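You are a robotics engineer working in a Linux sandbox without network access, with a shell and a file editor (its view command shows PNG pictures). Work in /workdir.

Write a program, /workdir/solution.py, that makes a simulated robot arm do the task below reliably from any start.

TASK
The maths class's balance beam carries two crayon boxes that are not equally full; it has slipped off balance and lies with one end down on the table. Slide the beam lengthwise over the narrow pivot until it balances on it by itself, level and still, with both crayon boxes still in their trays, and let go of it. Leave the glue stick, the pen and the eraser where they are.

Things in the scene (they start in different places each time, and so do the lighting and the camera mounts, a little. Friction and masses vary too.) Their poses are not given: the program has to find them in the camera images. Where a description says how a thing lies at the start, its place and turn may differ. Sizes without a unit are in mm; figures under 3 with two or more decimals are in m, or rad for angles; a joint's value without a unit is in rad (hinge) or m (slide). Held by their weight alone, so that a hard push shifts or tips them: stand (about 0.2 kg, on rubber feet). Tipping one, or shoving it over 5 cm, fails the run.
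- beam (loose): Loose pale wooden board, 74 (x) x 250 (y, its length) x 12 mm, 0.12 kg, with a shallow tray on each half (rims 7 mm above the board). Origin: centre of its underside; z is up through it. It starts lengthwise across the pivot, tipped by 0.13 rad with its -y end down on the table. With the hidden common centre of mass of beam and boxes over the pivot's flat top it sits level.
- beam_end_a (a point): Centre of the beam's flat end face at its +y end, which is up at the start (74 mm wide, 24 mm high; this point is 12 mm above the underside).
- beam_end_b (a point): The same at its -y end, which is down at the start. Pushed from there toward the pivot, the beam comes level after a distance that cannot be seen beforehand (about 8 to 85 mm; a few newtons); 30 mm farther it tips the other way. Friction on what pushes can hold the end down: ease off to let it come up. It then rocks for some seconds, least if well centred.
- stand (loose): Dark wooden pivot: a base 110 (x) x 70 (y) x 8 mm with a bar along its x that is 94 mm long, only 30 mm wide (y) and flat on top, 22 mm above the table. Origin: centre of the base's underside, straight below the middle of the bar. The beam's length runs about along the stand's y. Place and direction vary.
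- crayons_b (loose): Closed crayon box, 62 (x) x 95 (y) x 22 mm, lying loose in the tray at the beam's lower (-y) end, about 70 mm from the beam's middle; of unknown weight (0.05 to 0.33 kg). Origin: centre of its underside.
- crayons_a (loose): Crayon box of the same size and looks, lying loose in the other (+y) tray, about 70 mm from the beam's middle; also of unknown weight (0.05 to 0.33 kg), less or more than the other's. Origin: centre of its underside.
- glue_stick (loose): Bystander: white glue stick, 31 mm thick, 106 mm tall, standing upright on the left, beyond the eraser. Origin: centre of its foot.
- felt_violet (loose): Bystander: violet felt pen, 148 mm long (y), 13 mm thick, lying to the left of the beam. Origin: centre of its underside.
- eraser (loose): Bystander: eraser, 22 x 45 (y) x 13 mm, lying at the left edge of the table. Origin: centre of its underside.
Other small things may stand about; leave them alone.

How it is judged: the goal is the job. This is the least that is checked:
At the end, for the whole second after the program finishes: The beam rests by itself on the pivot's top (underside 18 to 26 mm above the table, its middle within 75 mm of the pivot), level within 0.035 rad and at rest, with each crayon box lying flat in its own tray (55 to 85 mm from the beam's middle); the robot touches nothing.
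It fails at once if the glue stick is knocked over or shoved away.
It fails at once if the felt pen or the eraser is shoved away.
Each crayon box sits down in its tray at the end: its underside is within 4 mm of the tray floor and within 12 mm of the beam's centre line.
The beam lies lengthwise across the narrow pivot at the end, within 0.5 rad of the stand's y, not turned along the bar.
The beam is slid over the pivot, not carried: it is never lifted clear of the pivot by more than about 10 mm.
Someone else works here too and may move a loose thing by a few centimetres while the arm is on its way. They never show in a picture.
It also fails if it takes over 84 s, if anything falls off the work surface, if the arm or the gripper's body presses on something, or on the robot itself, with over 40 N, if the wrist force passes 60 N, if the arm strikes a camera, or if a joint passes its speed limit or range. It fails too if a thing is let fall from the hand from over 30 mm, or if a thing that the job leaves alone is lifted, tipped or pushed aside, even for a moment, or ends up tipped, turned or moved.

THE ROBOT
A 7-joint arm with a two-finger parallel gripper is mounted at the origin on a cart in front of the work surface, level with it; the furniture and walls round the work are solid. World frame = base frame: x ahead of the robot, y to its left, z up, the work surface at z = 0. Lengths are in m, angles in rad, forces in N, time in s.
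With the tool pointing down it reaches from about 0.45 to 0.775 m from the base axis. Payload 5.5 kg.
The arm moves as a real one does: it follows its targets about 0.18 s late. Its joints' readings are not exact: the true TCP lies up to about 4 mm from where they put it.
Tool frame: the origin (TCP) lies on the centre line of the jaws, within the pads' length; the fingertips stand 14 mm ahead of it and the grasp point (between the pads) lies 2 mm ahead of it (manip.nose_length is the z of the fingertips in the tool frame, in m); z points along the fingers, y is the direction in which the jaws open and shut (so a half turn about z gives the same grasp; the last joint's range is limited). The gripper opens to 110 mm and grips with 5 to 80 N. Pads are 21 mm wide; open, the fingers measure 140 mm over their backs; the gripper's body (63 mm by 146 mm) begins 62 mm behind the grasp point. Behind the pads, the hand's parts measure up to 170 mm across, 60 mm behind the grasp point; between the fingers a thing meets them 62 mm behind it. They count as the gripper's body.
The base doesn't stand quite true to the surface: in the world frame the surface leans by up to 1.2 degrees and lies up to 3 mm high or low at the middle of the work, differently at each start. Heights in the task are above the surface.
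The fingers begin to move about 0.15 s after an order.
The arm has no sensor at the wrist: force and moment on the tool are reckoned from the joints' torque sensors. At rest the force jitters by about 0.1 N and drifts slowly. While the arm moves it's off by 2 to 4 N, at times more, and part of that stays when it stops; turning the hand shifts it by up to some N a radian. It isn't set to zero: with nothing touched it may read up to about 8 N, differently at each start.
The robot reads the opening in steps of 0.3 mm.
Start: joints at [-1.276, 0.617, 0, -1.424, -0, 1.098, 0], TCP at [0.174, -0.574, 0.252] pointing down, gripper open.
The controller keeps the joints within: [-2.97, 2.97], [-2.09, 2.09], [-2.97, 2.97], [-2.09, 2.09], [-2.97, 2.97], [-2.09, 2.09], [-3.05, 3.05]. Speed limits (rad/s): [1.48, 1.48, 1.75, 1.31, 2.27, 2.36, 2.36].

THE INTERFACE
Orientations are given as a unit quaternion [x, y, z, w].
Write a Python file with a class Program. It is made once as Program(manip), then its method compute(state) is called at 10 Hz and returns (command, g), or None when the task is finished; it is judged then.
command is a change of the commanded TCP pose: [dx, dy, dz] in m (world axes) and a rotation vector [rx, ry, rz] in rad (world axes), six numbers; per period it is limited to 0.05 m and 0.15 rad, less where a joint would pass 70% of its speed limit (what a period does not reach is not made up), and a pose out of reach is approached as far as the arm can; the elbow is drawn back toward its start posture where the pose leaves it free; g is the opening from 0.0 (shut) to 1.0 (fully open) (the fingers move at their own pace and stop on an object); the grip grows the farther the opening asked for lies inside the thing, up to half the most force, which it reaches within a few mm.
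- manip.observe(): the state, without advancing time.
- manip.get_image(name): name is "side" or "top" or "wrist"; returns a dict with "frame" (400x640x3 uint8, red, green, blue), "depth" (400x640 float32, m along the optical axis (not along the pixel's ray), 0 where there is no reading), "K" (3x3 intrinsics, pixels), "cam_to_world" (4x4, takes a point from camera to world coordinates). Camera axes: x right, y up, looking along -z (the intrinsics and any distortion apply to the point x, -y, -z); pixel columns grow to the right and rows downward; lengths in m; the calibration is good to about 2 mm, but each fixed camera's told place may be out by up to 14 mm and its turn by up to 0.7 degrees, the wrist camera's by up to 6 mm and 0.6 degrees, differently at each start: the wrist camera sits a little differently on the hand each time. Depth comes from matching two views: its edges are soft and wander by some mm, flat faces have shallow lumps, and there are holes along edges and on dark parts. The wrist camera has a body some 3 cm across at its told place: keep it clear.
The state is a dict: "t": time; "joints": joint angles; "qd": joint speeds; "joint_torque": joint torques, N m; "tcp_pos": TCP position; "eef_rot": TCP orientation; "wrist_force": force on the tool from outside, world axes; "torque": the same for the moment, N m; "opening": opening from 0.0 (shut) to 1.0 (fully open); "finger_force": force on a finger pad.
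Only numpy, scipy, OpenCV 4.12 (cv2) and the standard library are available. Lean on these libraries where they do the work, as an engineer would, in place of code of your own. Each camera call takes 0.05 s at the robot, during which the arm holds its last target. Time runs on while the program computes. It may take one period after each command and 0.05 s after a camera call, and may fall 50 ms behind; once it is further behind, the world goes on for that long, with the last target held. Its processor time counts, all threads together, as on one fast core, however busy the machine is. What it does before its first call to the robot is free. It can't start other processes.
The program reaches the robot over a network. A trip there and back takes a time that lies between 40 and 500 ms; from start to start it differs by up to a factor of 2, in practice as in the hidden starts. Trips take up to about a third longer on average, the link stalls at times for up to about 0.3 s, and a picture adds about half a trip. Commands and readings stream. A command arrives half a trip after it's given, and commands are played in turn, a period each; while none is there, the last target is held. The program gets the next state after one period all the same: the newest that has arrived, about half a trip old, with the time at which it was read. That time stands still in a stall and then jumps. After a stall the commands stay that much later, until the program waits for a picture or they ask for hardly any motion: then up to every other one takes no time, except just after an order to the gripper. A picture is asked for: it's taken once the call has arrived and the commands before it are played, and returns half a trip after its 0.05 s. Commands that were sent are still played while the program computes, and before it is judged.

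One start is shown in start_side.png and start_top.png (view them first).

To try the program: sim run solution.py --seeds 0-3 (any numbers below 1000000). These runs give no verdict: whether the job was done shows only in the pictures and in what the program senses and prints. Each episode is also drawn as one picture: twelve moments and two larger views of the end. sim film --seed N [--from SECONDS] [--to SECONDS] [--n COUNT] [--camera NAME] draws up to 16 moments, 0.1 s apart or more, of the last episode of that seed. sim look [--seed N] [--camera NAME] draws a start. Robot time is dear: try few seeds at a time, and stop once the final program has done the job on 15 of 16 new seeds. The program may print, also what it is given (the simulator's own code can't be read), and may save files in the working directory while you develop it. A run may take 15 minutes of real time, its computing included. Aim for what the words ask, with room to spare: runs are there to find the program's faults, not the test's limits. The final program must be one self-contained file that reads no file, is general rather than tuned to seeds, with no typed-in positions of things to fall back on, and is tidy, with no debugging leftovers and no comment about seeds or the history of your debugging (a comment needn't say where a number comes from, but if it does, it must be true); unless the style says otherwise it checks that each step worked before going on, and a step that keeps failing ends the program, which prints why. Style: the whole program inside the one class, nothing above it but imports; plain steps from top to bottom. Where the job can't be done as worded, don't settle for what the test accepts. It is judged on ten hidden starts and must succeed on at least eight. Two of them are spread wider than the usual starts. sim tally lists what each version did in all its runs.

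View /workdir/start_side.png

View /workdir/start_top.png

```bash
cd /workdir; ls -la; sim --help; sim run --help; nproc; python3 -V
```

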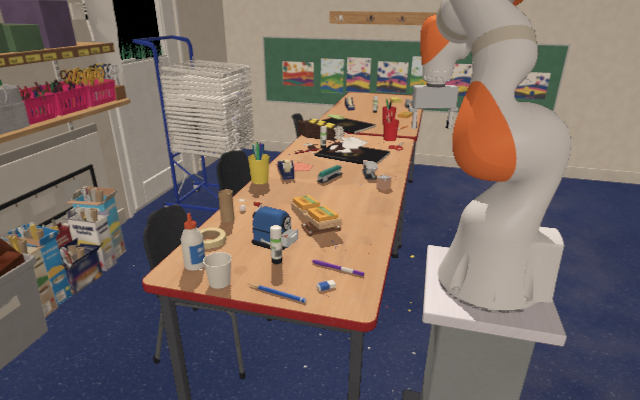

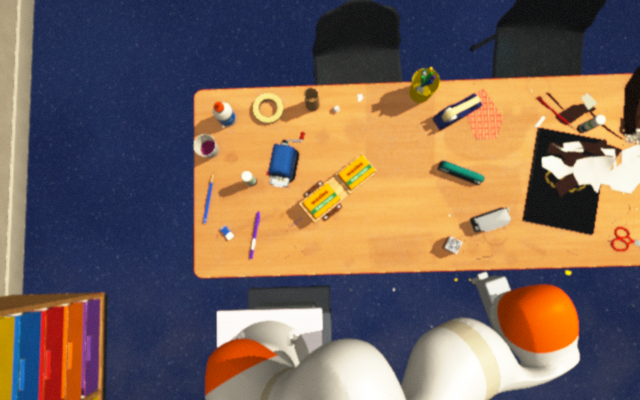

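```text
total 728
drwxr-xr-x  3 agent agent   4096 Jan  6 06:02 .
drwxr-xr-x 23 root  root    4096 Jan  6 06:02 ..
drwxr-xr-x  2 agent agent   4096 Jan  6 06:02 pics
-rw-r--r--  1 agent agent 332859 Jan  1  1970 start_side.png
-rw-r--r--  1 agent agent 395402 Jan  1  1970 start_top.png
usage: sim [-h] {run,look,film,tally} ...

positional arguments:
  {run,look,film,tally}

options:
  -h, --help            show this help message and exit
usage: sim run [-h] [--seeds SEEDS] [--film] program

positional arguments:
  program

options:
  -h, --help     show this help message and exit
  --seeds SEEDS
  --film
4
Python 3.13.15
```

```bash
cd /workdir; sim look --help; sim film --help; sim tally; for s in 1 2 3 4 5 6; do sim look --seed $s --camera top; done; ls pics
```

```text
usage: sim look [-h] [--seed SEED] [--camera CAMERA]

options:
  -h, --help       show this help message and exit
  --seed SEED
  --camera CAMERA
usage: sim film [-h] [--seed SEED] [--from START] [--to STOP] [--n N]
                [--camera CAMERA]

options:
  -h, --help       show this help message and exit
  --seed SEED
  --from START
  --to STOP
  --n N
  --camera CAMERA
no runs yet
picture: /workdir/pics/look_1.png
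picture: /workdir/pics/look_2.png
picture: /workdir/pics/look_3.png
picture: /workdir/pics/look_4.png
picture: /workdir/pics/look_5.png
picture: /workdir/pics/look_6.png
look_1.png
look_2.png
look_3.png
look_4.png
look_5.png
look_6.png
```

```bash
cd /workdir; for s in 7 8 9 10 11 12; do sim look --seed $s --camera top; done; python3 -c "
import cv2,numpy as np
ims=[cv2.imread(f'pics/look_{i}.png') for i in range(1,13)]
print(ims[0].shape)
ims=[cv2.resize(i,(640,400))[40:320,150:640] for i in ims]
cv2.imwrite('m.png',np.vstack([np.hstack(ims[i:i+3]) for i in (0,3,6,9)]))"
```

View /workdir/m.png

```text
picture: /workdir/pics/look_7.png
picture: /workdir/pics/look_8.png
picture: /workdir/pics/look_9.png
picture: /workdir/pics/look_10.png
picture: /workdir/pics/look_11.png
picture: /workdir/pics/look_12.png
(400, 640, 3)
```

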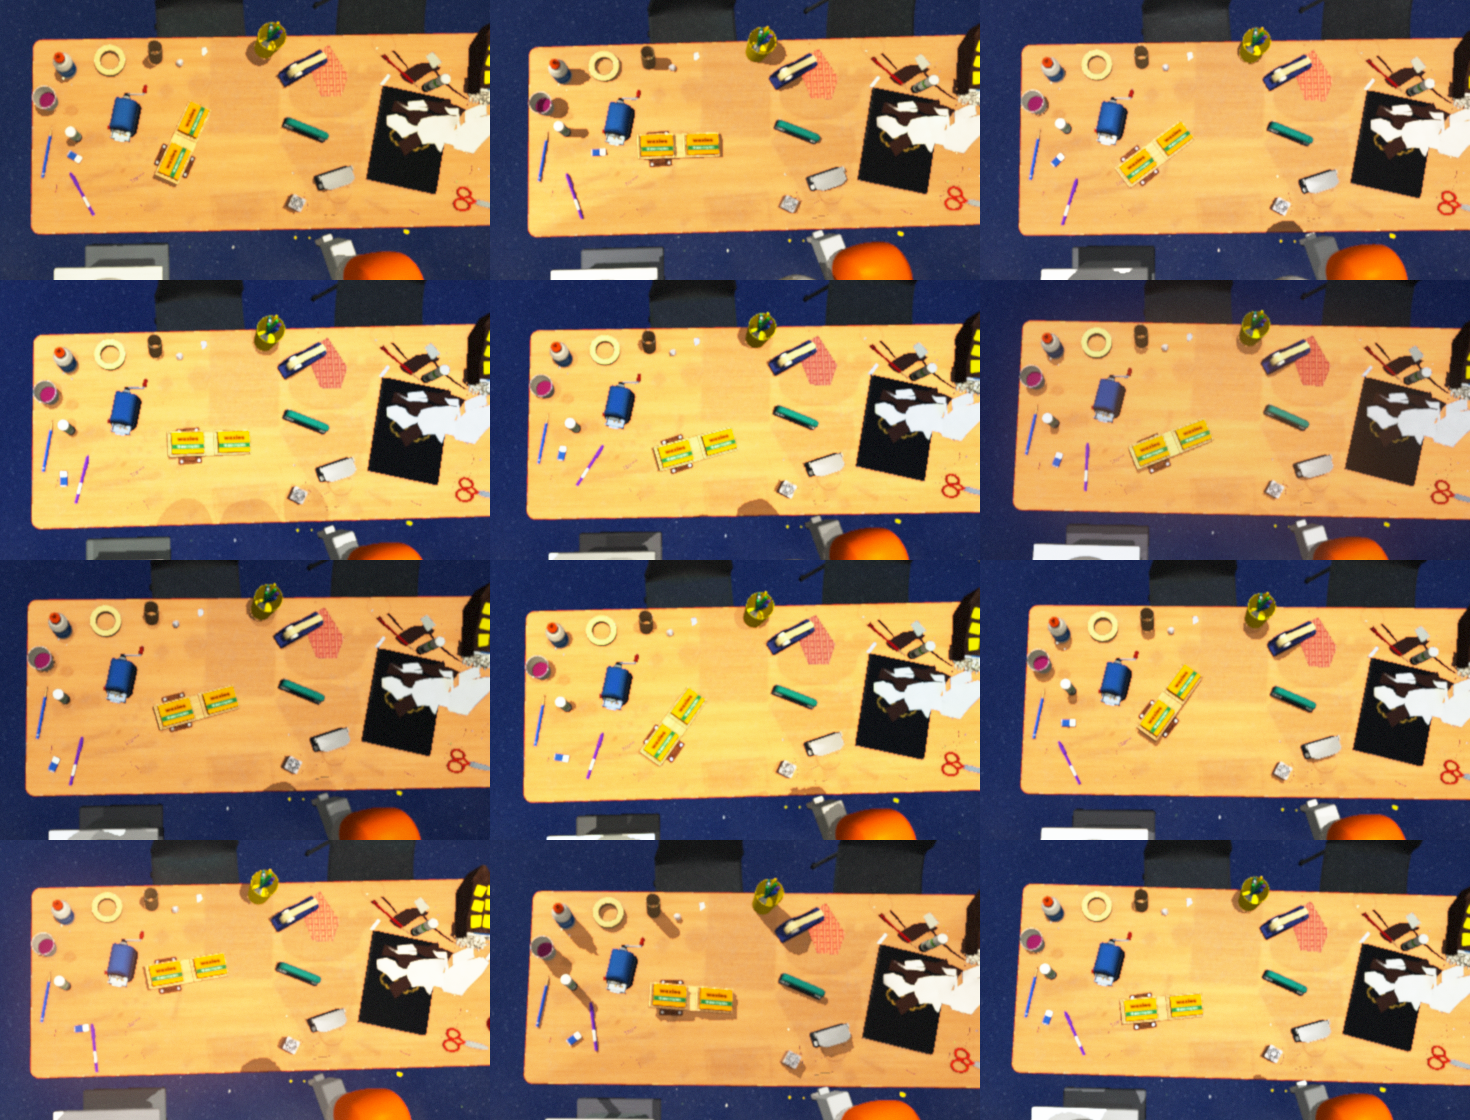

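```bash
cd /workdir; mkdir -p d; cat > dump.py <<'E'
import numpy as np, pickle, time, os
class Program:
    def __init__(s, m):
        s.m=m
    def compute(s, st):
        d={n:s.m.get_image(n) for n in ('top','side','wrist')}
        d['st']=st; print(st, s.m.observe()['t'], s.m.nose_length, [a for a in dir(s.m) if a[0]!='_'])
        k=len([f for f in os.listdir('/workdir/d') if f.startswith('s')])
        pickle.dump(d,open(f'/workdir/d/s{k}_{os.getpid()}.pkl','wb'))
        for n in ('top','side','wrist'): print(n,d[n]['K'],d[n]['cam_to_world'])
        return None
E
time sim run dump.py --seeds 2; sim run dump.py --seeds 10 | tail -3; sim run dump.py --seeds 1 | tail -3; sim run dump.py --seeds 6 | tail -3;  ls d
```

```text
seed 2: ran (2.01 s, 0.1 s of it while the program computed)
  peaks (forces smoothed over 0.04 s; joint_speed as a share of its limit): {'wrist_N': 0.03, 'joint_speed': 0.0}
  printed:
    {'t': 0.0, 'joints': array([-1.27599393e+00,  6.17302050e-01,  3.23118571e-06, -1.42439867e+00,
           -3.22914079e-06,  1.09830640e+00,  9.63533305e-07]), 'qd': array([ 0.0009409 ,  0.00060772,  0.0011497 , -0.00157823,  0.00075213,
            0.00027245,  0.00013286]), 'joint_torque': array([-3.50238534e-01, -6.15500352e+01, -5.04137479e-01,  2.58399597e+01,
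           -4.72212003e-01, -4.81094504e-02,  2.62835234e-03]), 'tcp_pos': array([ 0.17433209, -0.57411763,  0.25150947]), 'eef_rot': array([ 5.95586171e-01,  8.03291033e-01, -4.72565178e-04,  6.36523276e-04]), 'wrist_force': array([-0.15744328,  0.01753378, -2.62663588]), 'torque': array([-0.0386368 ,  0.19562429,  0.00127056]), 'finger_force': 0.0, 'opening': 0.9990045248868779} 0.675 0.014 ['Unreachable', 'get_image', 'nose_length', 'observe']
    top [[459.41572943   0.         321.7271844 ]
     [  0.         459.41572943 201.0063516 ]
     [  0.           0.           1.        ]] [[-0.03047264  0.99193167 -0.12305686  0.30718075]
     [-0.99928569 -0.03298613 -0.01843958 -0.20643446]
     [-0.02234998  0.12240705  0.9922283   1.41492262]
     [ 0.          0.          0.          1.        ]]
    side [[426.94005974   0.         320.84041893]
     [  0.         426.94005974 204.65302177]
     [  0.           0.           1.        ]] [[-0.97296733  0.07616627 -0.21802128  0.21054773]
     [-0.22839854 -0.45710094  0.85958876  0.96230099]
     [-0.03418606  0.88614752  0.46214054  0.66920049]
     [ 0.          0.          0.          1.        ]]
    wrist [[340.16940527   0.         320.53925093]
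     [  0.         340.16940527 198.93370398]
     [  0.           0.           1.        ]] [[-9.56963603e-01  2.78176267e-01  8.26959961e-02  2.10781341e-01]
     [-2.90207937e-01 -9.17162401e-01 -2.73116246e-01 -6.39401308e-01]
     [-1.28799279e-04 -2.85361341e-01  9.58419996e-01  3.75101224e-01]
     [ 0.00000000e+00  0.00000000e+00  0.00000000e+00  1.00000000e+00]]
1 run
     [-1.28666189e-04 -2.85362884e-01  9.58419537e-01  3.75090873e-01]
     [ 0.00000000e+00  0.00000000e+00  0.00000000e+00  1.00000000e+00]]
1 run
     [-1.28801272e-04 -2.85362835e-01  9.58419551e-01  3.75093397e-01]
     [ 0.00000000e+00  0.00000000e+00  0.00000000e+00  1.00000000e+00]]
1 run
     [-1.28824069e-04 -2.85363051e-01  9.58419487e-01  3.75092404e-01]
     [ 0.00000000e+00  0.00000000e+00  0.00000000e+00  1.00000000e+00]]
1 run
s0_1050.pkl
s1_1063.pkl
s2_1076.pkl
s3_1089.pkl

real	0m28.317s
user	0m0.060s
sys	0m0.015s
```

```bash
cd /workdir; cat > v.py <<'E'
import pickle,glob,cv2,numpy as np
from scipy.spatial.transform import Rotation as R
def cloud(im):
    K=im['K'];T=im['cam_to_world'];d=im['depth'];v,u=np.indices(d.shape)
    p=np.stack([(u-K[0,2])/K[0,0]*d,-(v-K[1,2])/K[1,1]*d,-d],-1)
    return p@T[:3,:3].T+T[:3,3]
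if __name__=='__main__':
  rows=[]
  for f in sorted(glob.glob('d/s*')):
    d=pickle.load(open(f,'rb'));im=d['top'];P=cloud(im)
    z=np.clip((P[...,2]+.02)/.12*255,0,255).astype('u1');z=cv2.applyColorMap(z,cv2.COLORMAP_TURBO);z[im['depth']==0]=0
    rows.append(cv2.resize(np.hstack([im['frame'][120:260,220:500,::-1],z[120:260,220:500]]),None,fx=2.5,fy=2.5,interpolation=cv2.INTER_NEAREST))
    st=d['st'];Rt=R.from_quat(st['eef_rot']).as_matrix();T=d['wrist']['cam_to_world']
    print(Rt.round(3),Rt.T@(T[:3,3]-st['tcp_pos']),(Rt.T@T[:3,:3]).round(3))
  cv2.imwrite('m.png',np.vstack(rows));cv2.imwrite('w.png',d['wrist']['frame'][...,::-1])
E
python3 v.py
```

View /workdir/m.png

View /workdir/w.png

```text
[[-0.291  0.957  0.   ]
 [ 0.957  0.291 -0.002]
 [-0.002 -0.    -1.   ]] [-0.07325359  0.01590824 -0.12347578] [[ 0.    -0.958 -0.287]
 [-1.    -0.    -0.   ]
 [ 0.     0.287 -0.958]]
[[-0.291  0.957  0.   ]
 [ 0.957  0.291 -0.002]
 [-0.002  0.    -1.   ]] [-0.07325792  0.01591226 -0.12346639] [[ 0.    -0.958 -0.287]
 [-1.    -0.    -0.   ]
 [ 0.     0.287 -0.958]]
[[-0.291  0.957  0.   ]
 [ 0.957  0.291 -0.002]
 [-0.002  0.    -1.   ]] [-0.07326134  0.0159128  -0.12346919] [[ 0.    -0.958 -0.287]
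 [-1.    -0.    -0.   ]
 [ 0.     0.287 -0.958]]
[[-0.291  0.957  0.   ]
 [ 0.957  0.291 -0.002]
 [-0.002 -0.    -1.   ]] [-0.07326081  0.01591627 -0.12346467] [[ 0.    -0.958 -0.287]
 [-1.    -0.    -0.   ]
 [ 0.     0.287 -0.958]]
```

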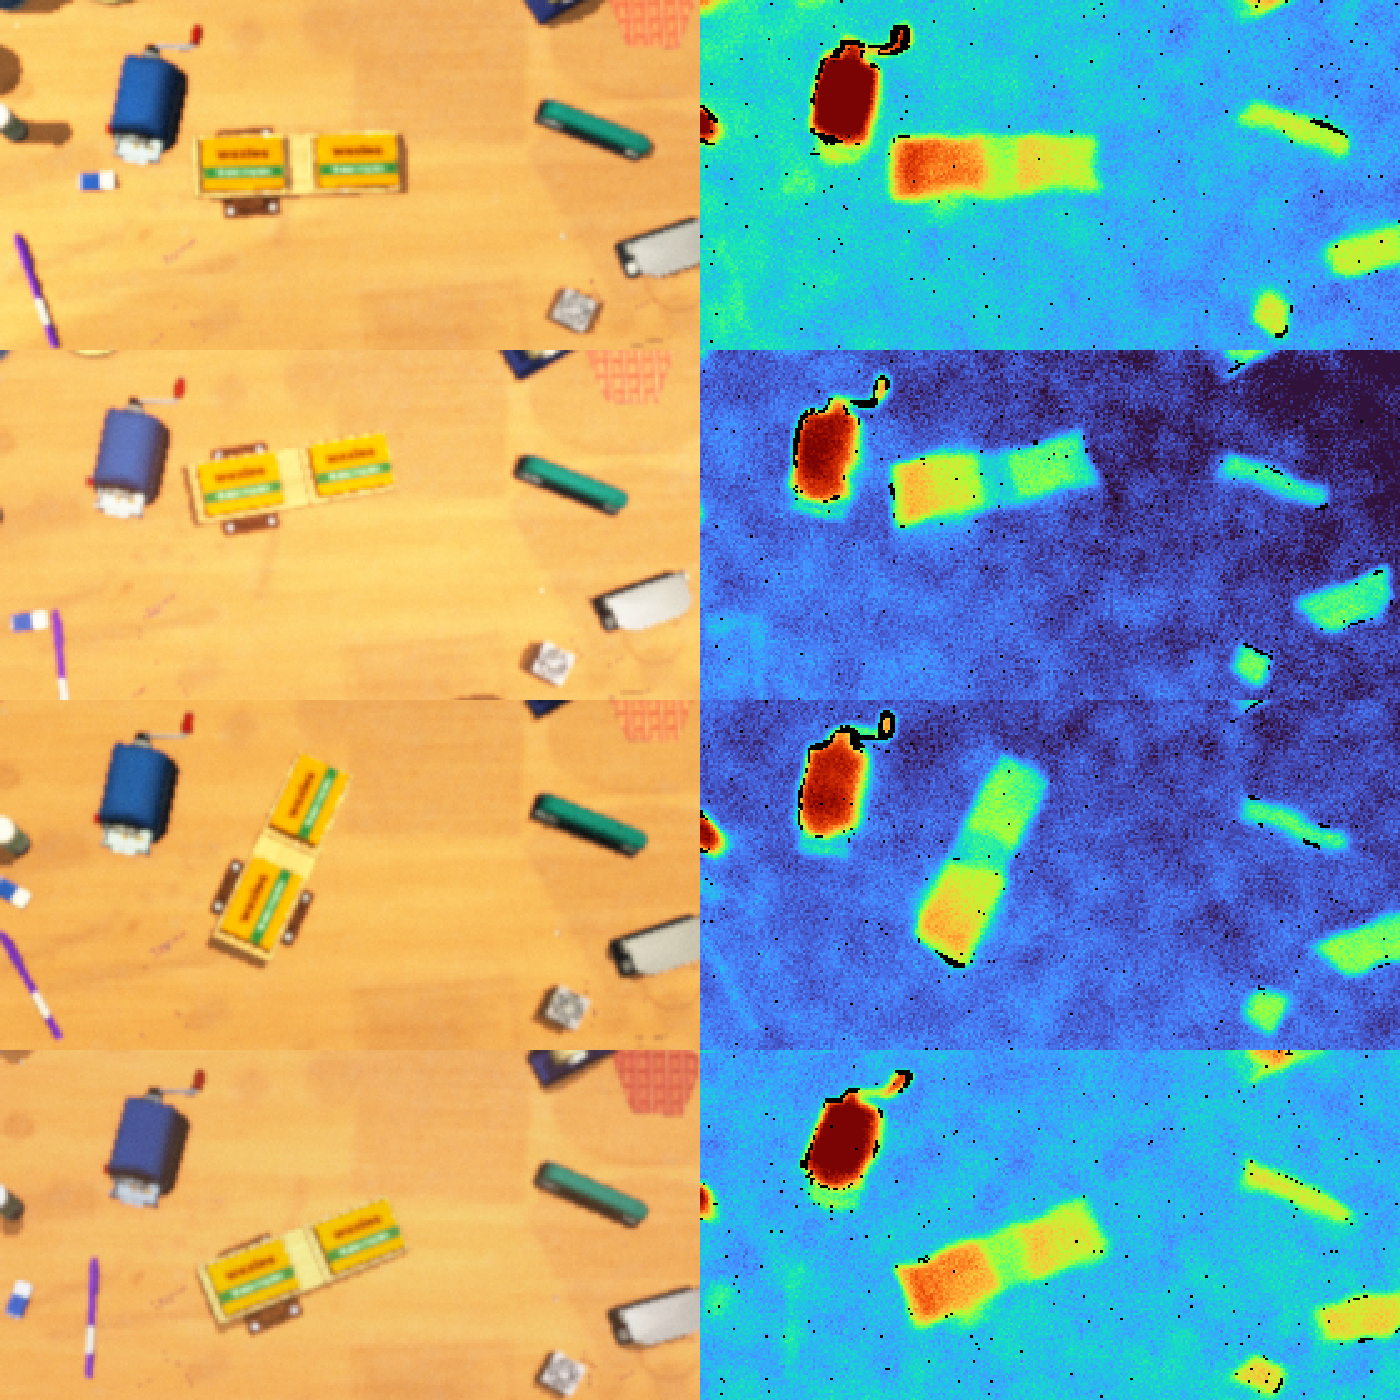

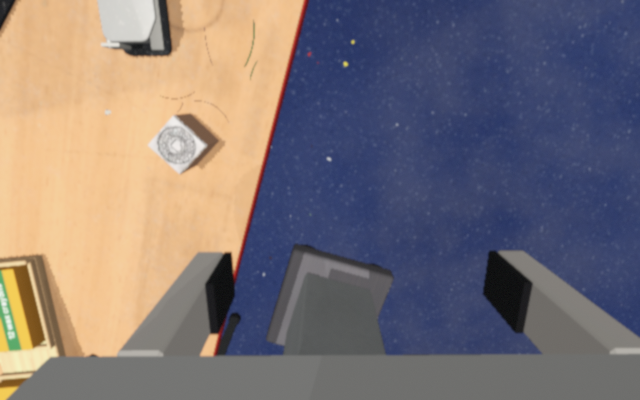

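```bash
cd /workdir; cat > probe.py <<'E'
import numpy as np, cv2, pickle, os
from scipy.spatial.transform import Rotation as R
class Program:
    def __init__(s,m):
        s.m=m; s.g=1.0; s.gen=s.run(); s.log=[]; s.tr=[]
    def compute(s,st):
        s.st=st; s.tr.append(st); c=next(s.gen,None)
        return None if c is None else (c,s.g)
    def cloud(s,im):
        K=im['K'];T=im['cam_to_world'];d=im['depth'];v,u=np.indices(d.shape)
        return np.stack([(u-K[0,2])/K[0,0]*d,-(v-K[1,2])/K[1,1]*d,-d],-1)@T[:3,:3].T+T[:3,3]
    def pic(s,n,tag):
        im=s.m.get_image(n); im['tag']=tag; im['st']=s.m.observe(); s.log.append(im); return im
    def hold(s,n):
        for _ in range(n): yield np.zeros(6)
    def yaw(s):
        x=R.from_quat(s.st['eef_rot']).as_matrix()[:,0]; a=np.arctan2(-x[1],-x[0]); q=s.st['joints']; r=q[0]-q[6]
        return r+(a-r+np.pi)%(2*np.pi)-np.pi
    def move(s,p,yaw,v=.25):
        dp=p-s.st['tcp_pos']; dy=yaw-s.yaw()
        n=int(np.ceil(10*1.5*max(np.linalg.norm(dp)/v,abs(dy)/1.3)))+3
        t=np.linspace(0,1,n+1)
        for f in np.diff(t*t*(3-2*t)): yield np.r_[dp*f,0,0,dy*f]
        yield from s.hold(6)
        print(s.st['t'],'err',(s.st['tcp_pos']-p).round(4),round(s.yaw()-yaw,3),s.st['joints'].round(2),s.st['wrist_force'].round(1))
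    def run(s):
        im=s.pic('top','top');P=s.cloud(im)
        ok=(im['depth']>0)&(P[...,0]>.4)&(P[...,0]<.85)&(abs(P[...,1])<.35)
        A=np.dstack([P[...,:2],np.ones(ok.shape)]);k=ok&(abs(P[...,2])<.04)
        for t in(.01,.006,.004): c=np.linalg.lstsq(A[k],P[k][:,2])[0];h=P[...,2]-A@c;k=ok&(abs(h)<t)
        n,l=cv2.connectedComponents((ok&(h>.016)&(h<.09)).astype('u1'))
        best=None
        for i in range(1,n):
            if (l==i).sum()<300: continue
            (cx,cy),(a,b),an=cv2.minAreaRect(P[l==i][:,:2].astype('f4'));e=abs(max(a,b)-.25)+abs(min(a,b)-.074)
            an=np.radians(an+(90 if b>a else 0))
            if best is None or e<best[0]: best=e,np.array([cx,cy,0]),an,i
        e,ce,an,i=best;u=np.array([np.cos(an),np.sin(an),0])
        if np.polyfit(P[l==i]@u,h[l==i],1)[0]<0:u=-u
        yaw=np.arctan2(u[1],u[0]);print(e,ce,yaw,c);Z=np.array([0,0,1.])
        yield from s.move(ce+.03*u+.27*Z,yaw)
        s.pic('wrist','hover')
        s.g=.3
        p=ce-u*(.128+.0105+.022)
        yield from s.move(p+.10*Z,yaw); s.pic('wrist','pre')
        yield from s.move(p+.03*Z,yaw,.08); s.pic('wrist','down')
        for k in range(9):
            for _ in range(7): yield np.r_[u*.016/7,0,0,0]
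            yield from s.hold(2)
            for _ in range(3): yield np.r_[-u*.002,0,0,0]
            yield from s.hold(6)
            s.pic('wrist',f'step{k}')
        yield from s.move(s.st['tcp_pos']+.08*Z-.01*u,yaw)
        yield from s.move(ce+.1*u+.27*Z,yaw); s.pic('wrist','end')
        pickle.dump((s.log,s.tr),open(f'/workdir/d/p{len(os.listdir("/workdir/d"))}.pkl','wb'))
E
time sim run probe.py --seeds 1; ls d pics
```

```text
seed 1: ran (33.63 s, 0.09 s of it while the program computed)
  peaks (forces smoothed over 0.04 s; joint_speed as a share of its limit): {'wrist_N': 2.21, 'joint_speed': 0.39}
  printed:
    0.02188935971260071 [ 0.50626636 -0.20867142  0.        ] 2.6939578849249144 [-0.02292435  0.00694978  0.00729676]
    5.6917 err [-0. -0.  0.] -0.0 [-0.76  0.47  0.49 -1.68 -0.25  1.06 -2.88] [-5.4  1.5  1.1]
    8.325 err [-0.  0.  0.] 0.0 [-0.58  1.07  0.35 -1.06 -0.35  1.07 -2.92] [-4.3  0.6  1. ]
    10.7583 err [ 0. -0. -0.] 0.0 [-0.56  1.17  0.33 -1.04 -0.37  0.98 -2.91] [-5.   0.5  0. ]
    29.75 err [ 0.     -0.     -0.0001] 0.0 [-0.56  0.88  0.27 -1.39 -0.26  0.9  -2.92] [-5.3  1.6 -0.8]
    32.15 err [ 0. -0.  0.] 0.0 [-0.68  0.3   0.36 -1.88 -0.12  0.98 -2.96] [-6.8  1.4 -1.2]
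seed 1 drawn, picture: /workdir/pics/film_5_1.png
1 run
d:
p4.pkl
s0_1050.pkl
s1_1063.pkl
s2_1076.pkl
s3_1089.pkl

pics:
film_5_1.png
look_1.png
look_10.png
look_11.png
look_12.png
look_2.png
look_3.png
look_4.png
look_5.png
look_6.png
look_7.png
look_8.png
look_9.png

real	1m11.247s
user	0m0.048s
sys	0m0.017s
```

View /workdir/pics/film_5_1.png

```bash
cd /workdir; cat > v2.py <<'E'
import pickle,sys,cv2,numpy as np
from v import cloud
log,tr=pickle.load(open(sys.argv[1],'rb'))
rows=[]
for i in map(int,sys.argv[2:]):
    im=log[i];P=cloud(im)
    z=np.clip((P[...,2]+.02)/.12*255,0,255).astype('u1');z=cv2.applyColorMap(z,cv2.COLORMAP_TURBO);z[im['depth']==0]=0
    rows.append(np.hstack([im['frame'][...,::-1],z]))
cv2.imwrite('m.png',np.vstack(rows))
E
python3 v2.py d/p4.pkl 1 2 3 12
```

View /workdir/m.png

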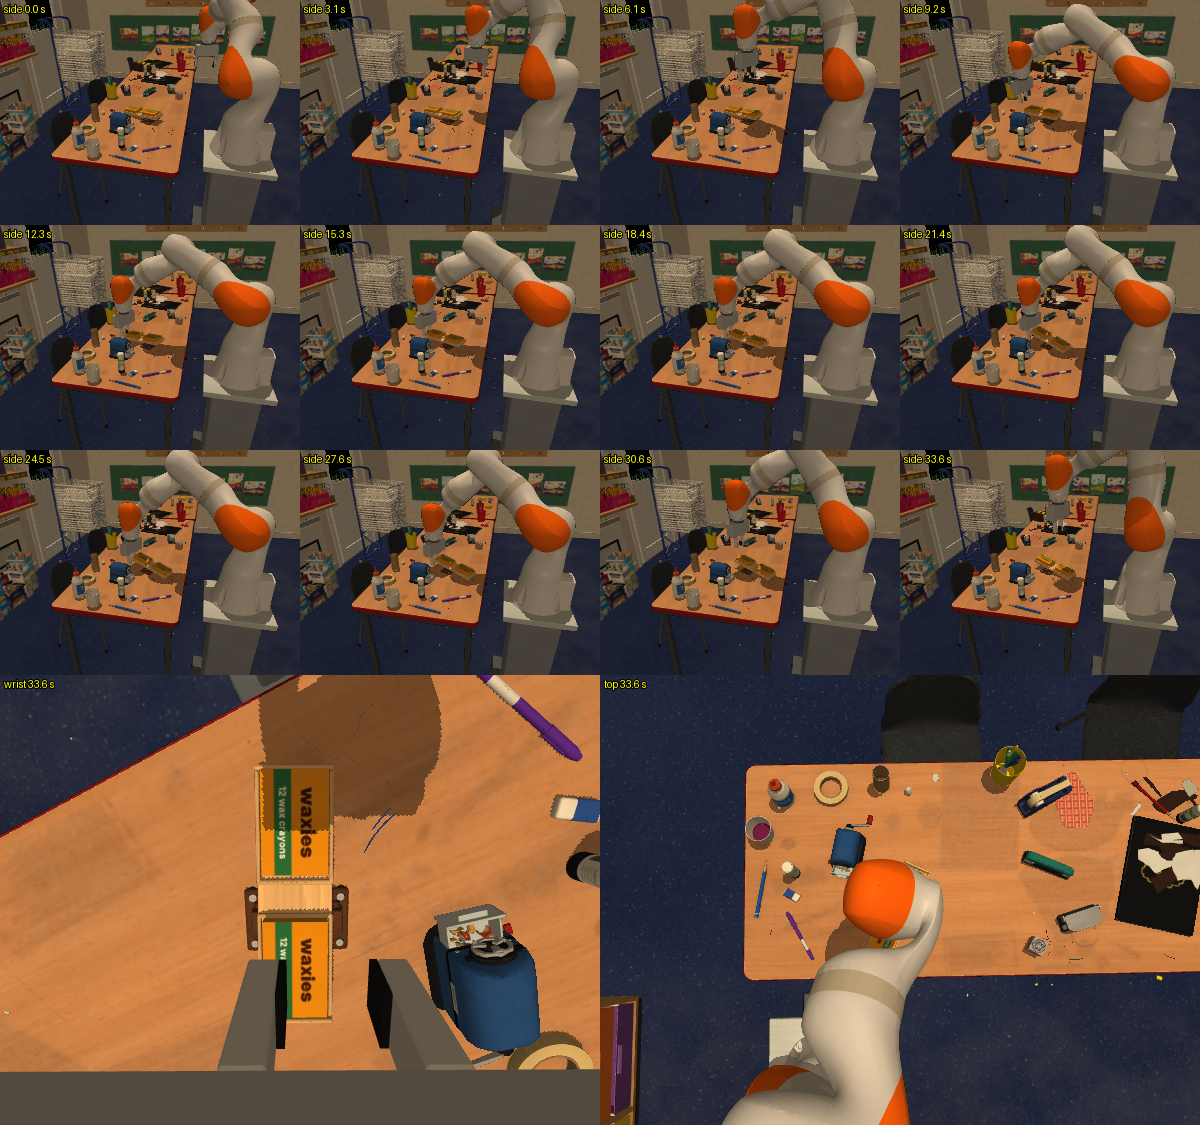

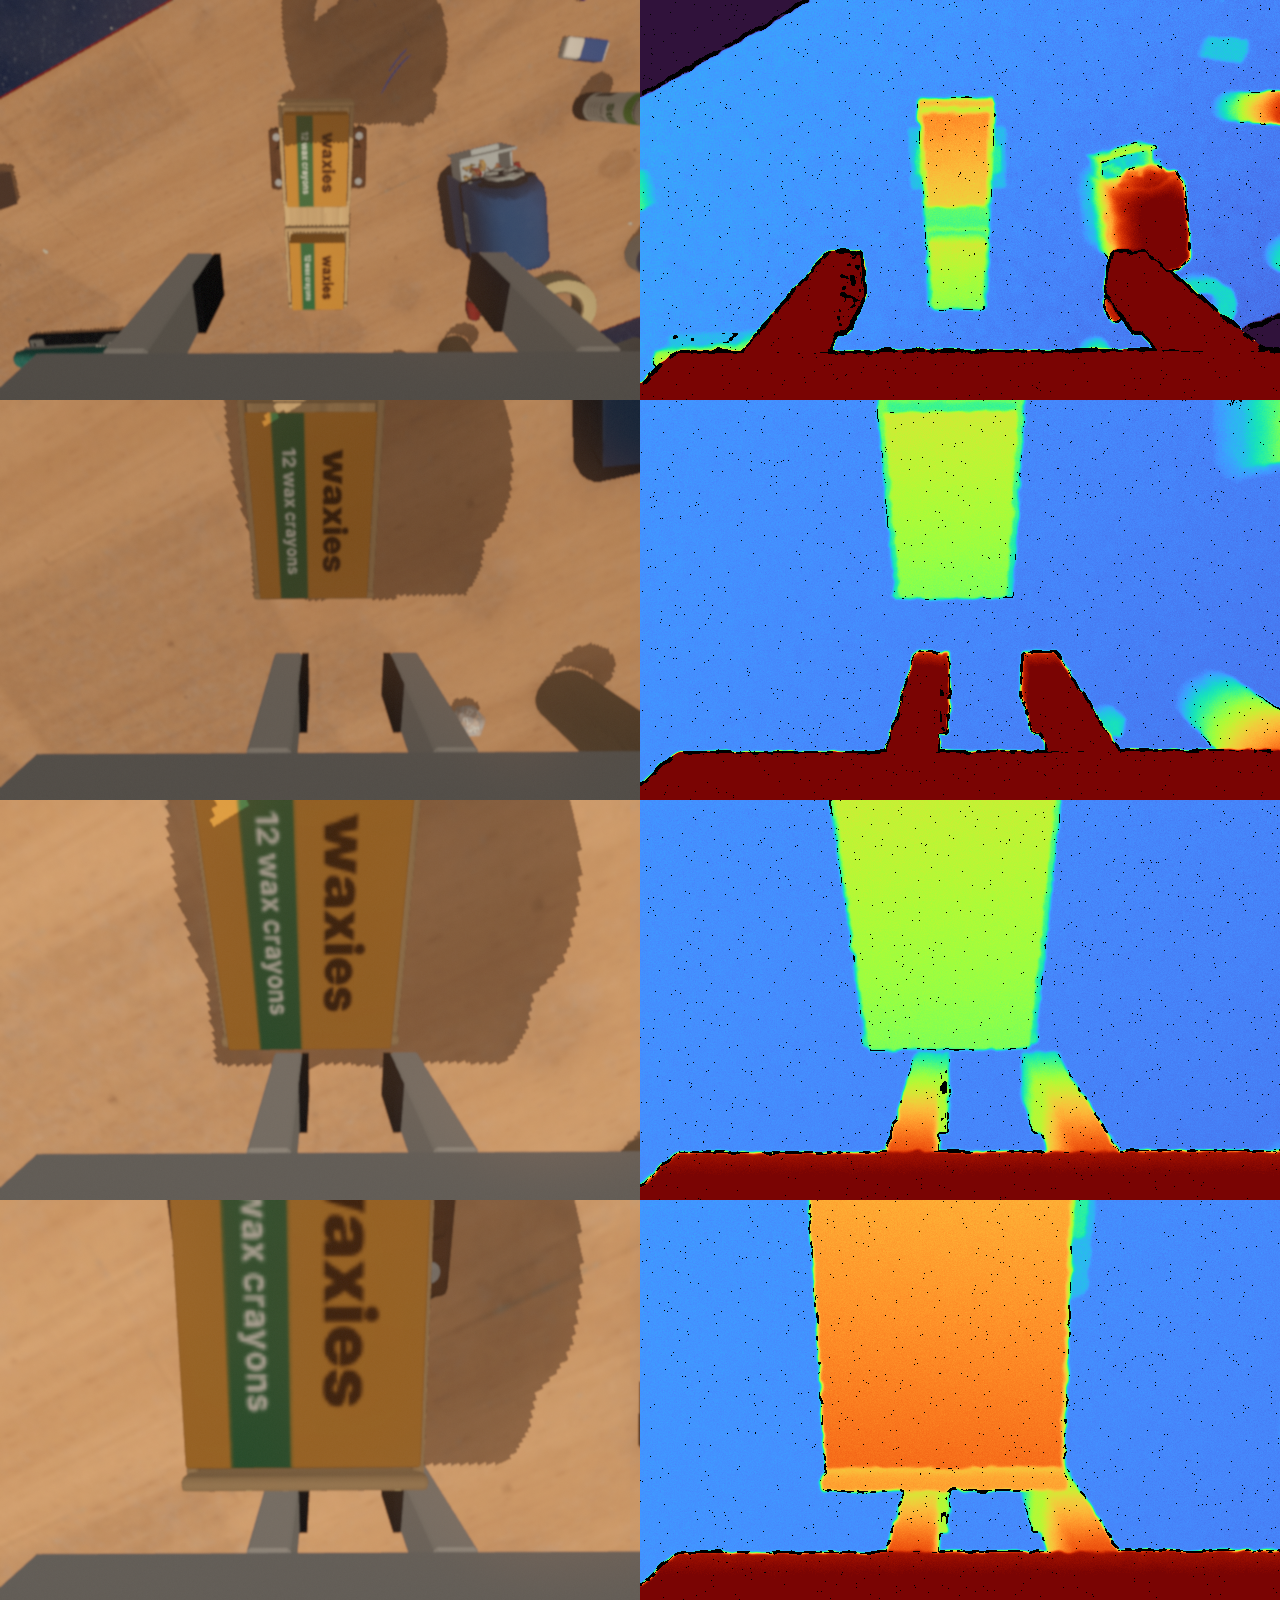

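```bash
cd /workdir; cat > a.py <<'E'
import pickle,sys,cv2,numpy as np
from v import cloud,R
log,tr=pickle.load(open(sys.argv[1],'rb'))
import matplotlib
E
python3 -c "import matplotlib" ; cat > a.py <<'E'
import pickle,sys,cv2,numpy as np
from v import cloud,R
log,tr=pickle.load(open(sys.argv[1],'rb'))
pl=[]
for im in log[1:]:
    P=cloud(im);st=im['st'];ok=im['depth']>0
    A=np.dstack([P[...,:2],np.ones(ok.shape)]);k=ok&(abs(P[...,2])<.02)
    for t in(.006,.003,.002): c=np.linalg.lstsq(A[k],P[k][:,2])[0];h=P[...,2]-A@c;k=ok&(abs(h)<t)
    Rt=R.from_quat(st['eef_rot']).as_matrix();u=-Rt[:,0];w=Rt[:,1]
    s=(P-st['tcp_pos'])@u;l=(P-st['tcp_pos'])@w
    b=ok&(s>.04)&(s<.1)&(h>.03)&(abs(l)<.025)
    f=np.polyfit(s[b],h[b],1) if b.any() else None
    fg=ok&(abs(s)<.018)&(st['tcp_pos'][2]-P[...,2]>-.03)&(st['tcp_pos'][2]-P[...,2]<.005)&(abs(l)<.09)
    print(im['tag'],round(st['t'],1),c.round(4),round(c@np.r_[st['tcp_pos'][:2],1],4),f,np.percentile(s[fg],[50,90]).round(4) if fg.any() else 0, np.percentile(l[fg],[2,98]).round(4) if fg.any() else 0)
    if im['tag'] in('hover','pre','down','step3','step5','step8'):
        I=np.zeros((400,700,3),'u1');k=ok&(abs(l)<.03)
        x=(s[k]*4000+ (150 if im['tag']!='hover' else 650)).astype(int);y=(380-h[k]*4000).astype(int);g=(x>=0)&(x<700)&(y>=0)&(y<400);I[y[g],x[g]]=255
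        I[:,150::40]|=60;I[20::40]|=60;pl.append(I)
cv2.imwrite('m.png',np.vstack([np.hstack(pl[i:i+2]) for i in(0,2,4)]))
for st in tr[105:190:2]:print(round(st['t'],1),round(st['tcp_pos']@u,4),round(st['wrist_force']@u,2),round(st['wrist_force'][2],2))
E
python3 a.py d/p4.pkl
```

View /workdir/m.png

```text
hover 5.8 [-0.0096 -0.0063  0.0051] 0.0017 [-0.55584222  0.08821257] [0.005  0.0089] [-0.063   0.0727]
pre 8.5 [-0.0091 -0.0062  0.0044] 0.0002 [0.12675981 0.03239313] [0.0081 0.0089] [-0.0263  0.0353]
down 10.9 [-0.0089 -0.0064  0.0043] 0.0003 [0.12991928 0.03222819] [0.0081 0.0091] [-0.0266  0.039 ]
step0 12.8 [-0.0091 -0.0063  0.0045] 0.0004 [0.13814768 0.03209079] [0.0081 0.0091] [-0.0271  0.0388]
step1 14.8 [-0.0091 -0.0062  0.0046] 0.0005 [0.04274751 0.04873824] [0.0081 0.0093] [-0.0263  0.04  ]
step2 16.7 [-0.0091 -0.0063  0.0046] 0.0006 [0.01276416 0.05378203] [0.0081 0.0093] [-0.0273  0.0412]
step3 18.6 [-0.0091 -0.0063  0.0047] 0.0007 [-0.00351945  0.05623389] [0.008  0.0094] [-0.0269  0.0493]
step4 20.6 [-0.0091 -0.0063  0.0047] 0.0008 [-0.22460016  0.09338437] [-0.0001  0.0091] [-0.0317  0.0703]
step5 22.5 [-0.009  -0.0064  0.0047] 0.001 [-0.21346249  0.08916843] [-0.0041  0.0067] [-0.0372  0.0726]
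step6 24.4 [-0.0091 -0.0063  0.0049] 0.0011 [-0.19327002  0.08407957] [0.0007 0.0093] [-0.0328  0.0669]
step7 26.4 [-0.0092 -0.0064  0.0049] 0.0012 [-0.17751135  0.07994644] [0.0036 0.0095] [-0.0289  0.0652]
step8 28.4 [-0.0091 -0.0064  0.0049] 0.0013 [-0.16625846  0.07655919] [0.0055 0.0098] [-0.0298  0.0573]
end 32.3 [-0.0095 -0.0063  0.0054] 0.0025 [-0.16847     0.04893498] [0.0081 0.009 ] [-0.0254  0.0356]
11.1 -0.7066 4.42 -0.09
11.3 -0.703 4.07 -0.8
11.5 -0.6987 1.39 -0.69
11.7 -0.6943 1.59 -1.14
11.9 -0.6918 1.77 -1.03
12.1 -0.693 3.88 -0.94
12.3 -0.6962 4.25 -0.63
12.5 -0.6971 4.54 -0.38
12.7 -0.6972 4.72 -0.2
13.0 -0.6966 4.31 0.05
13.2 -0.6931 4.59 0.01
13.4 -0.6889 1.91 0.21
13.6 -0.6844 1.99 -0.04
13.8 -0.6818 1.94 -0.44
14.0 -0.683 4.69 -0.65
14.2 -0.6862 4.51 -0.34
14.4 -0.6871 5.17 -0.52
14.6 -0.6872 5.29 -0.58
15.0 -0.6866 5.23 -0.4
15.2 -0.6832 4.94 -0.27
15.4 -0.6789 2.55 -0.54
15.5 -0.6749 2.53 -0.65
15.8 -0.6718 3.34 -0.82
16.0 -0.6727 5.87 -1.51
16.2 -0.676 5.67 -1.05
16.4 -0.677 6.18 -0.87
16.6 -0.6772 6.23 -0.87
16.9 -0.6766 5.85 -0.9
17.1 -0.6731 5.97 -0.63
17.3 -0.6688 4.63 -0.59
17.5 -0.6643 4.05 -0.82
17.7 -0.6617 4.62 -0.92
17.9 -0.6629 6.05 -0.51
18.1 -0.6662 6.27 -0.66
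18.3 -0.6671 6.09 -0.28
18.5 -0.6672 6.28 -0.26
18.8 -0.6666 5.81 -0.14
19.0 -0.663 5.15 -0.16
19.2 -0.6585 3.27 0.51
19.4 -0.6541 2.55 -0.15
19.6 -0.6517 2.62 0.29
19.8 -0.653 4.33 -0.84
20.0 -0.6562 4.3 -0.83
Traceback (most recent call last):
  File "<string>", line 1, in <module>
    import matplotlib
ModuleNotFoundError: No module named 'matplotlib'
```

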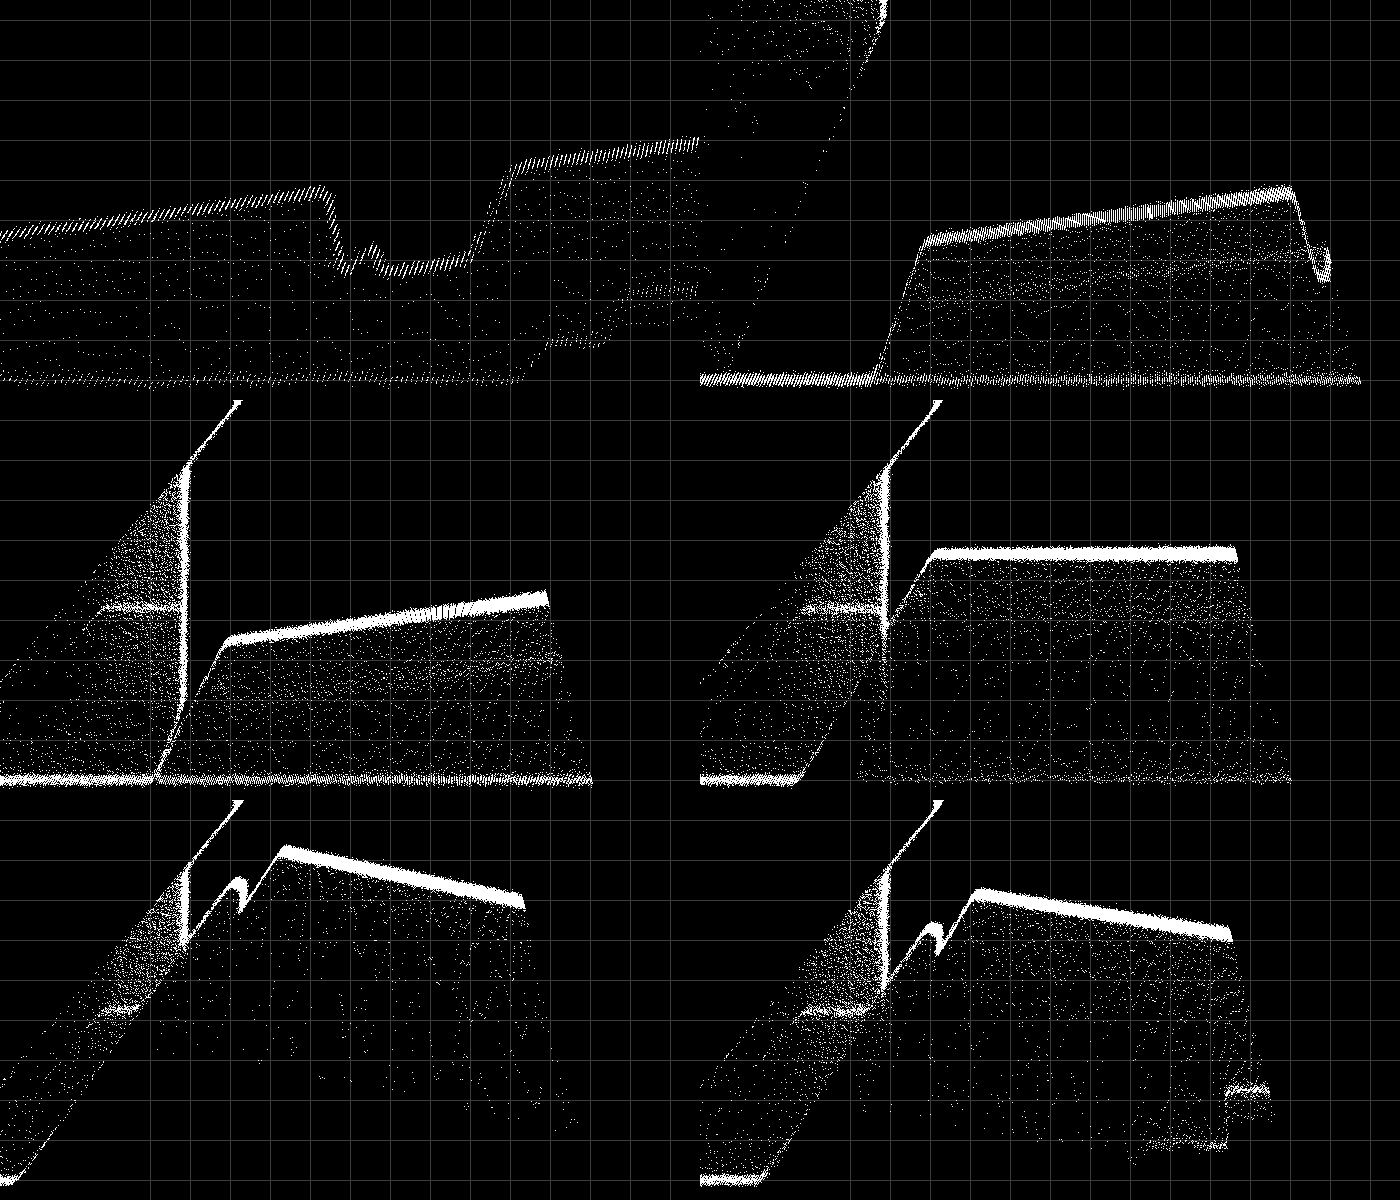

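```bash
cd /workdir; for s in $(seq 13 42); do sim look --seed $s --camera top; done > looks.txt; python3 -c "
import cv2,numpy as np
ims=[cv2.imread(l.split()[1])[70:280,200:500] for l in open('looks.txt')]
for k,i in enumerate(ims): cv2.putText(i,str(k+13),(260,200),0,.7,(0,0,0),2)
cv2.imwrite('m.png',np.vstack([np.hstack(ims[i:i+5]) for i in range(0,30,5)]))"
```

View /workdir/m.png

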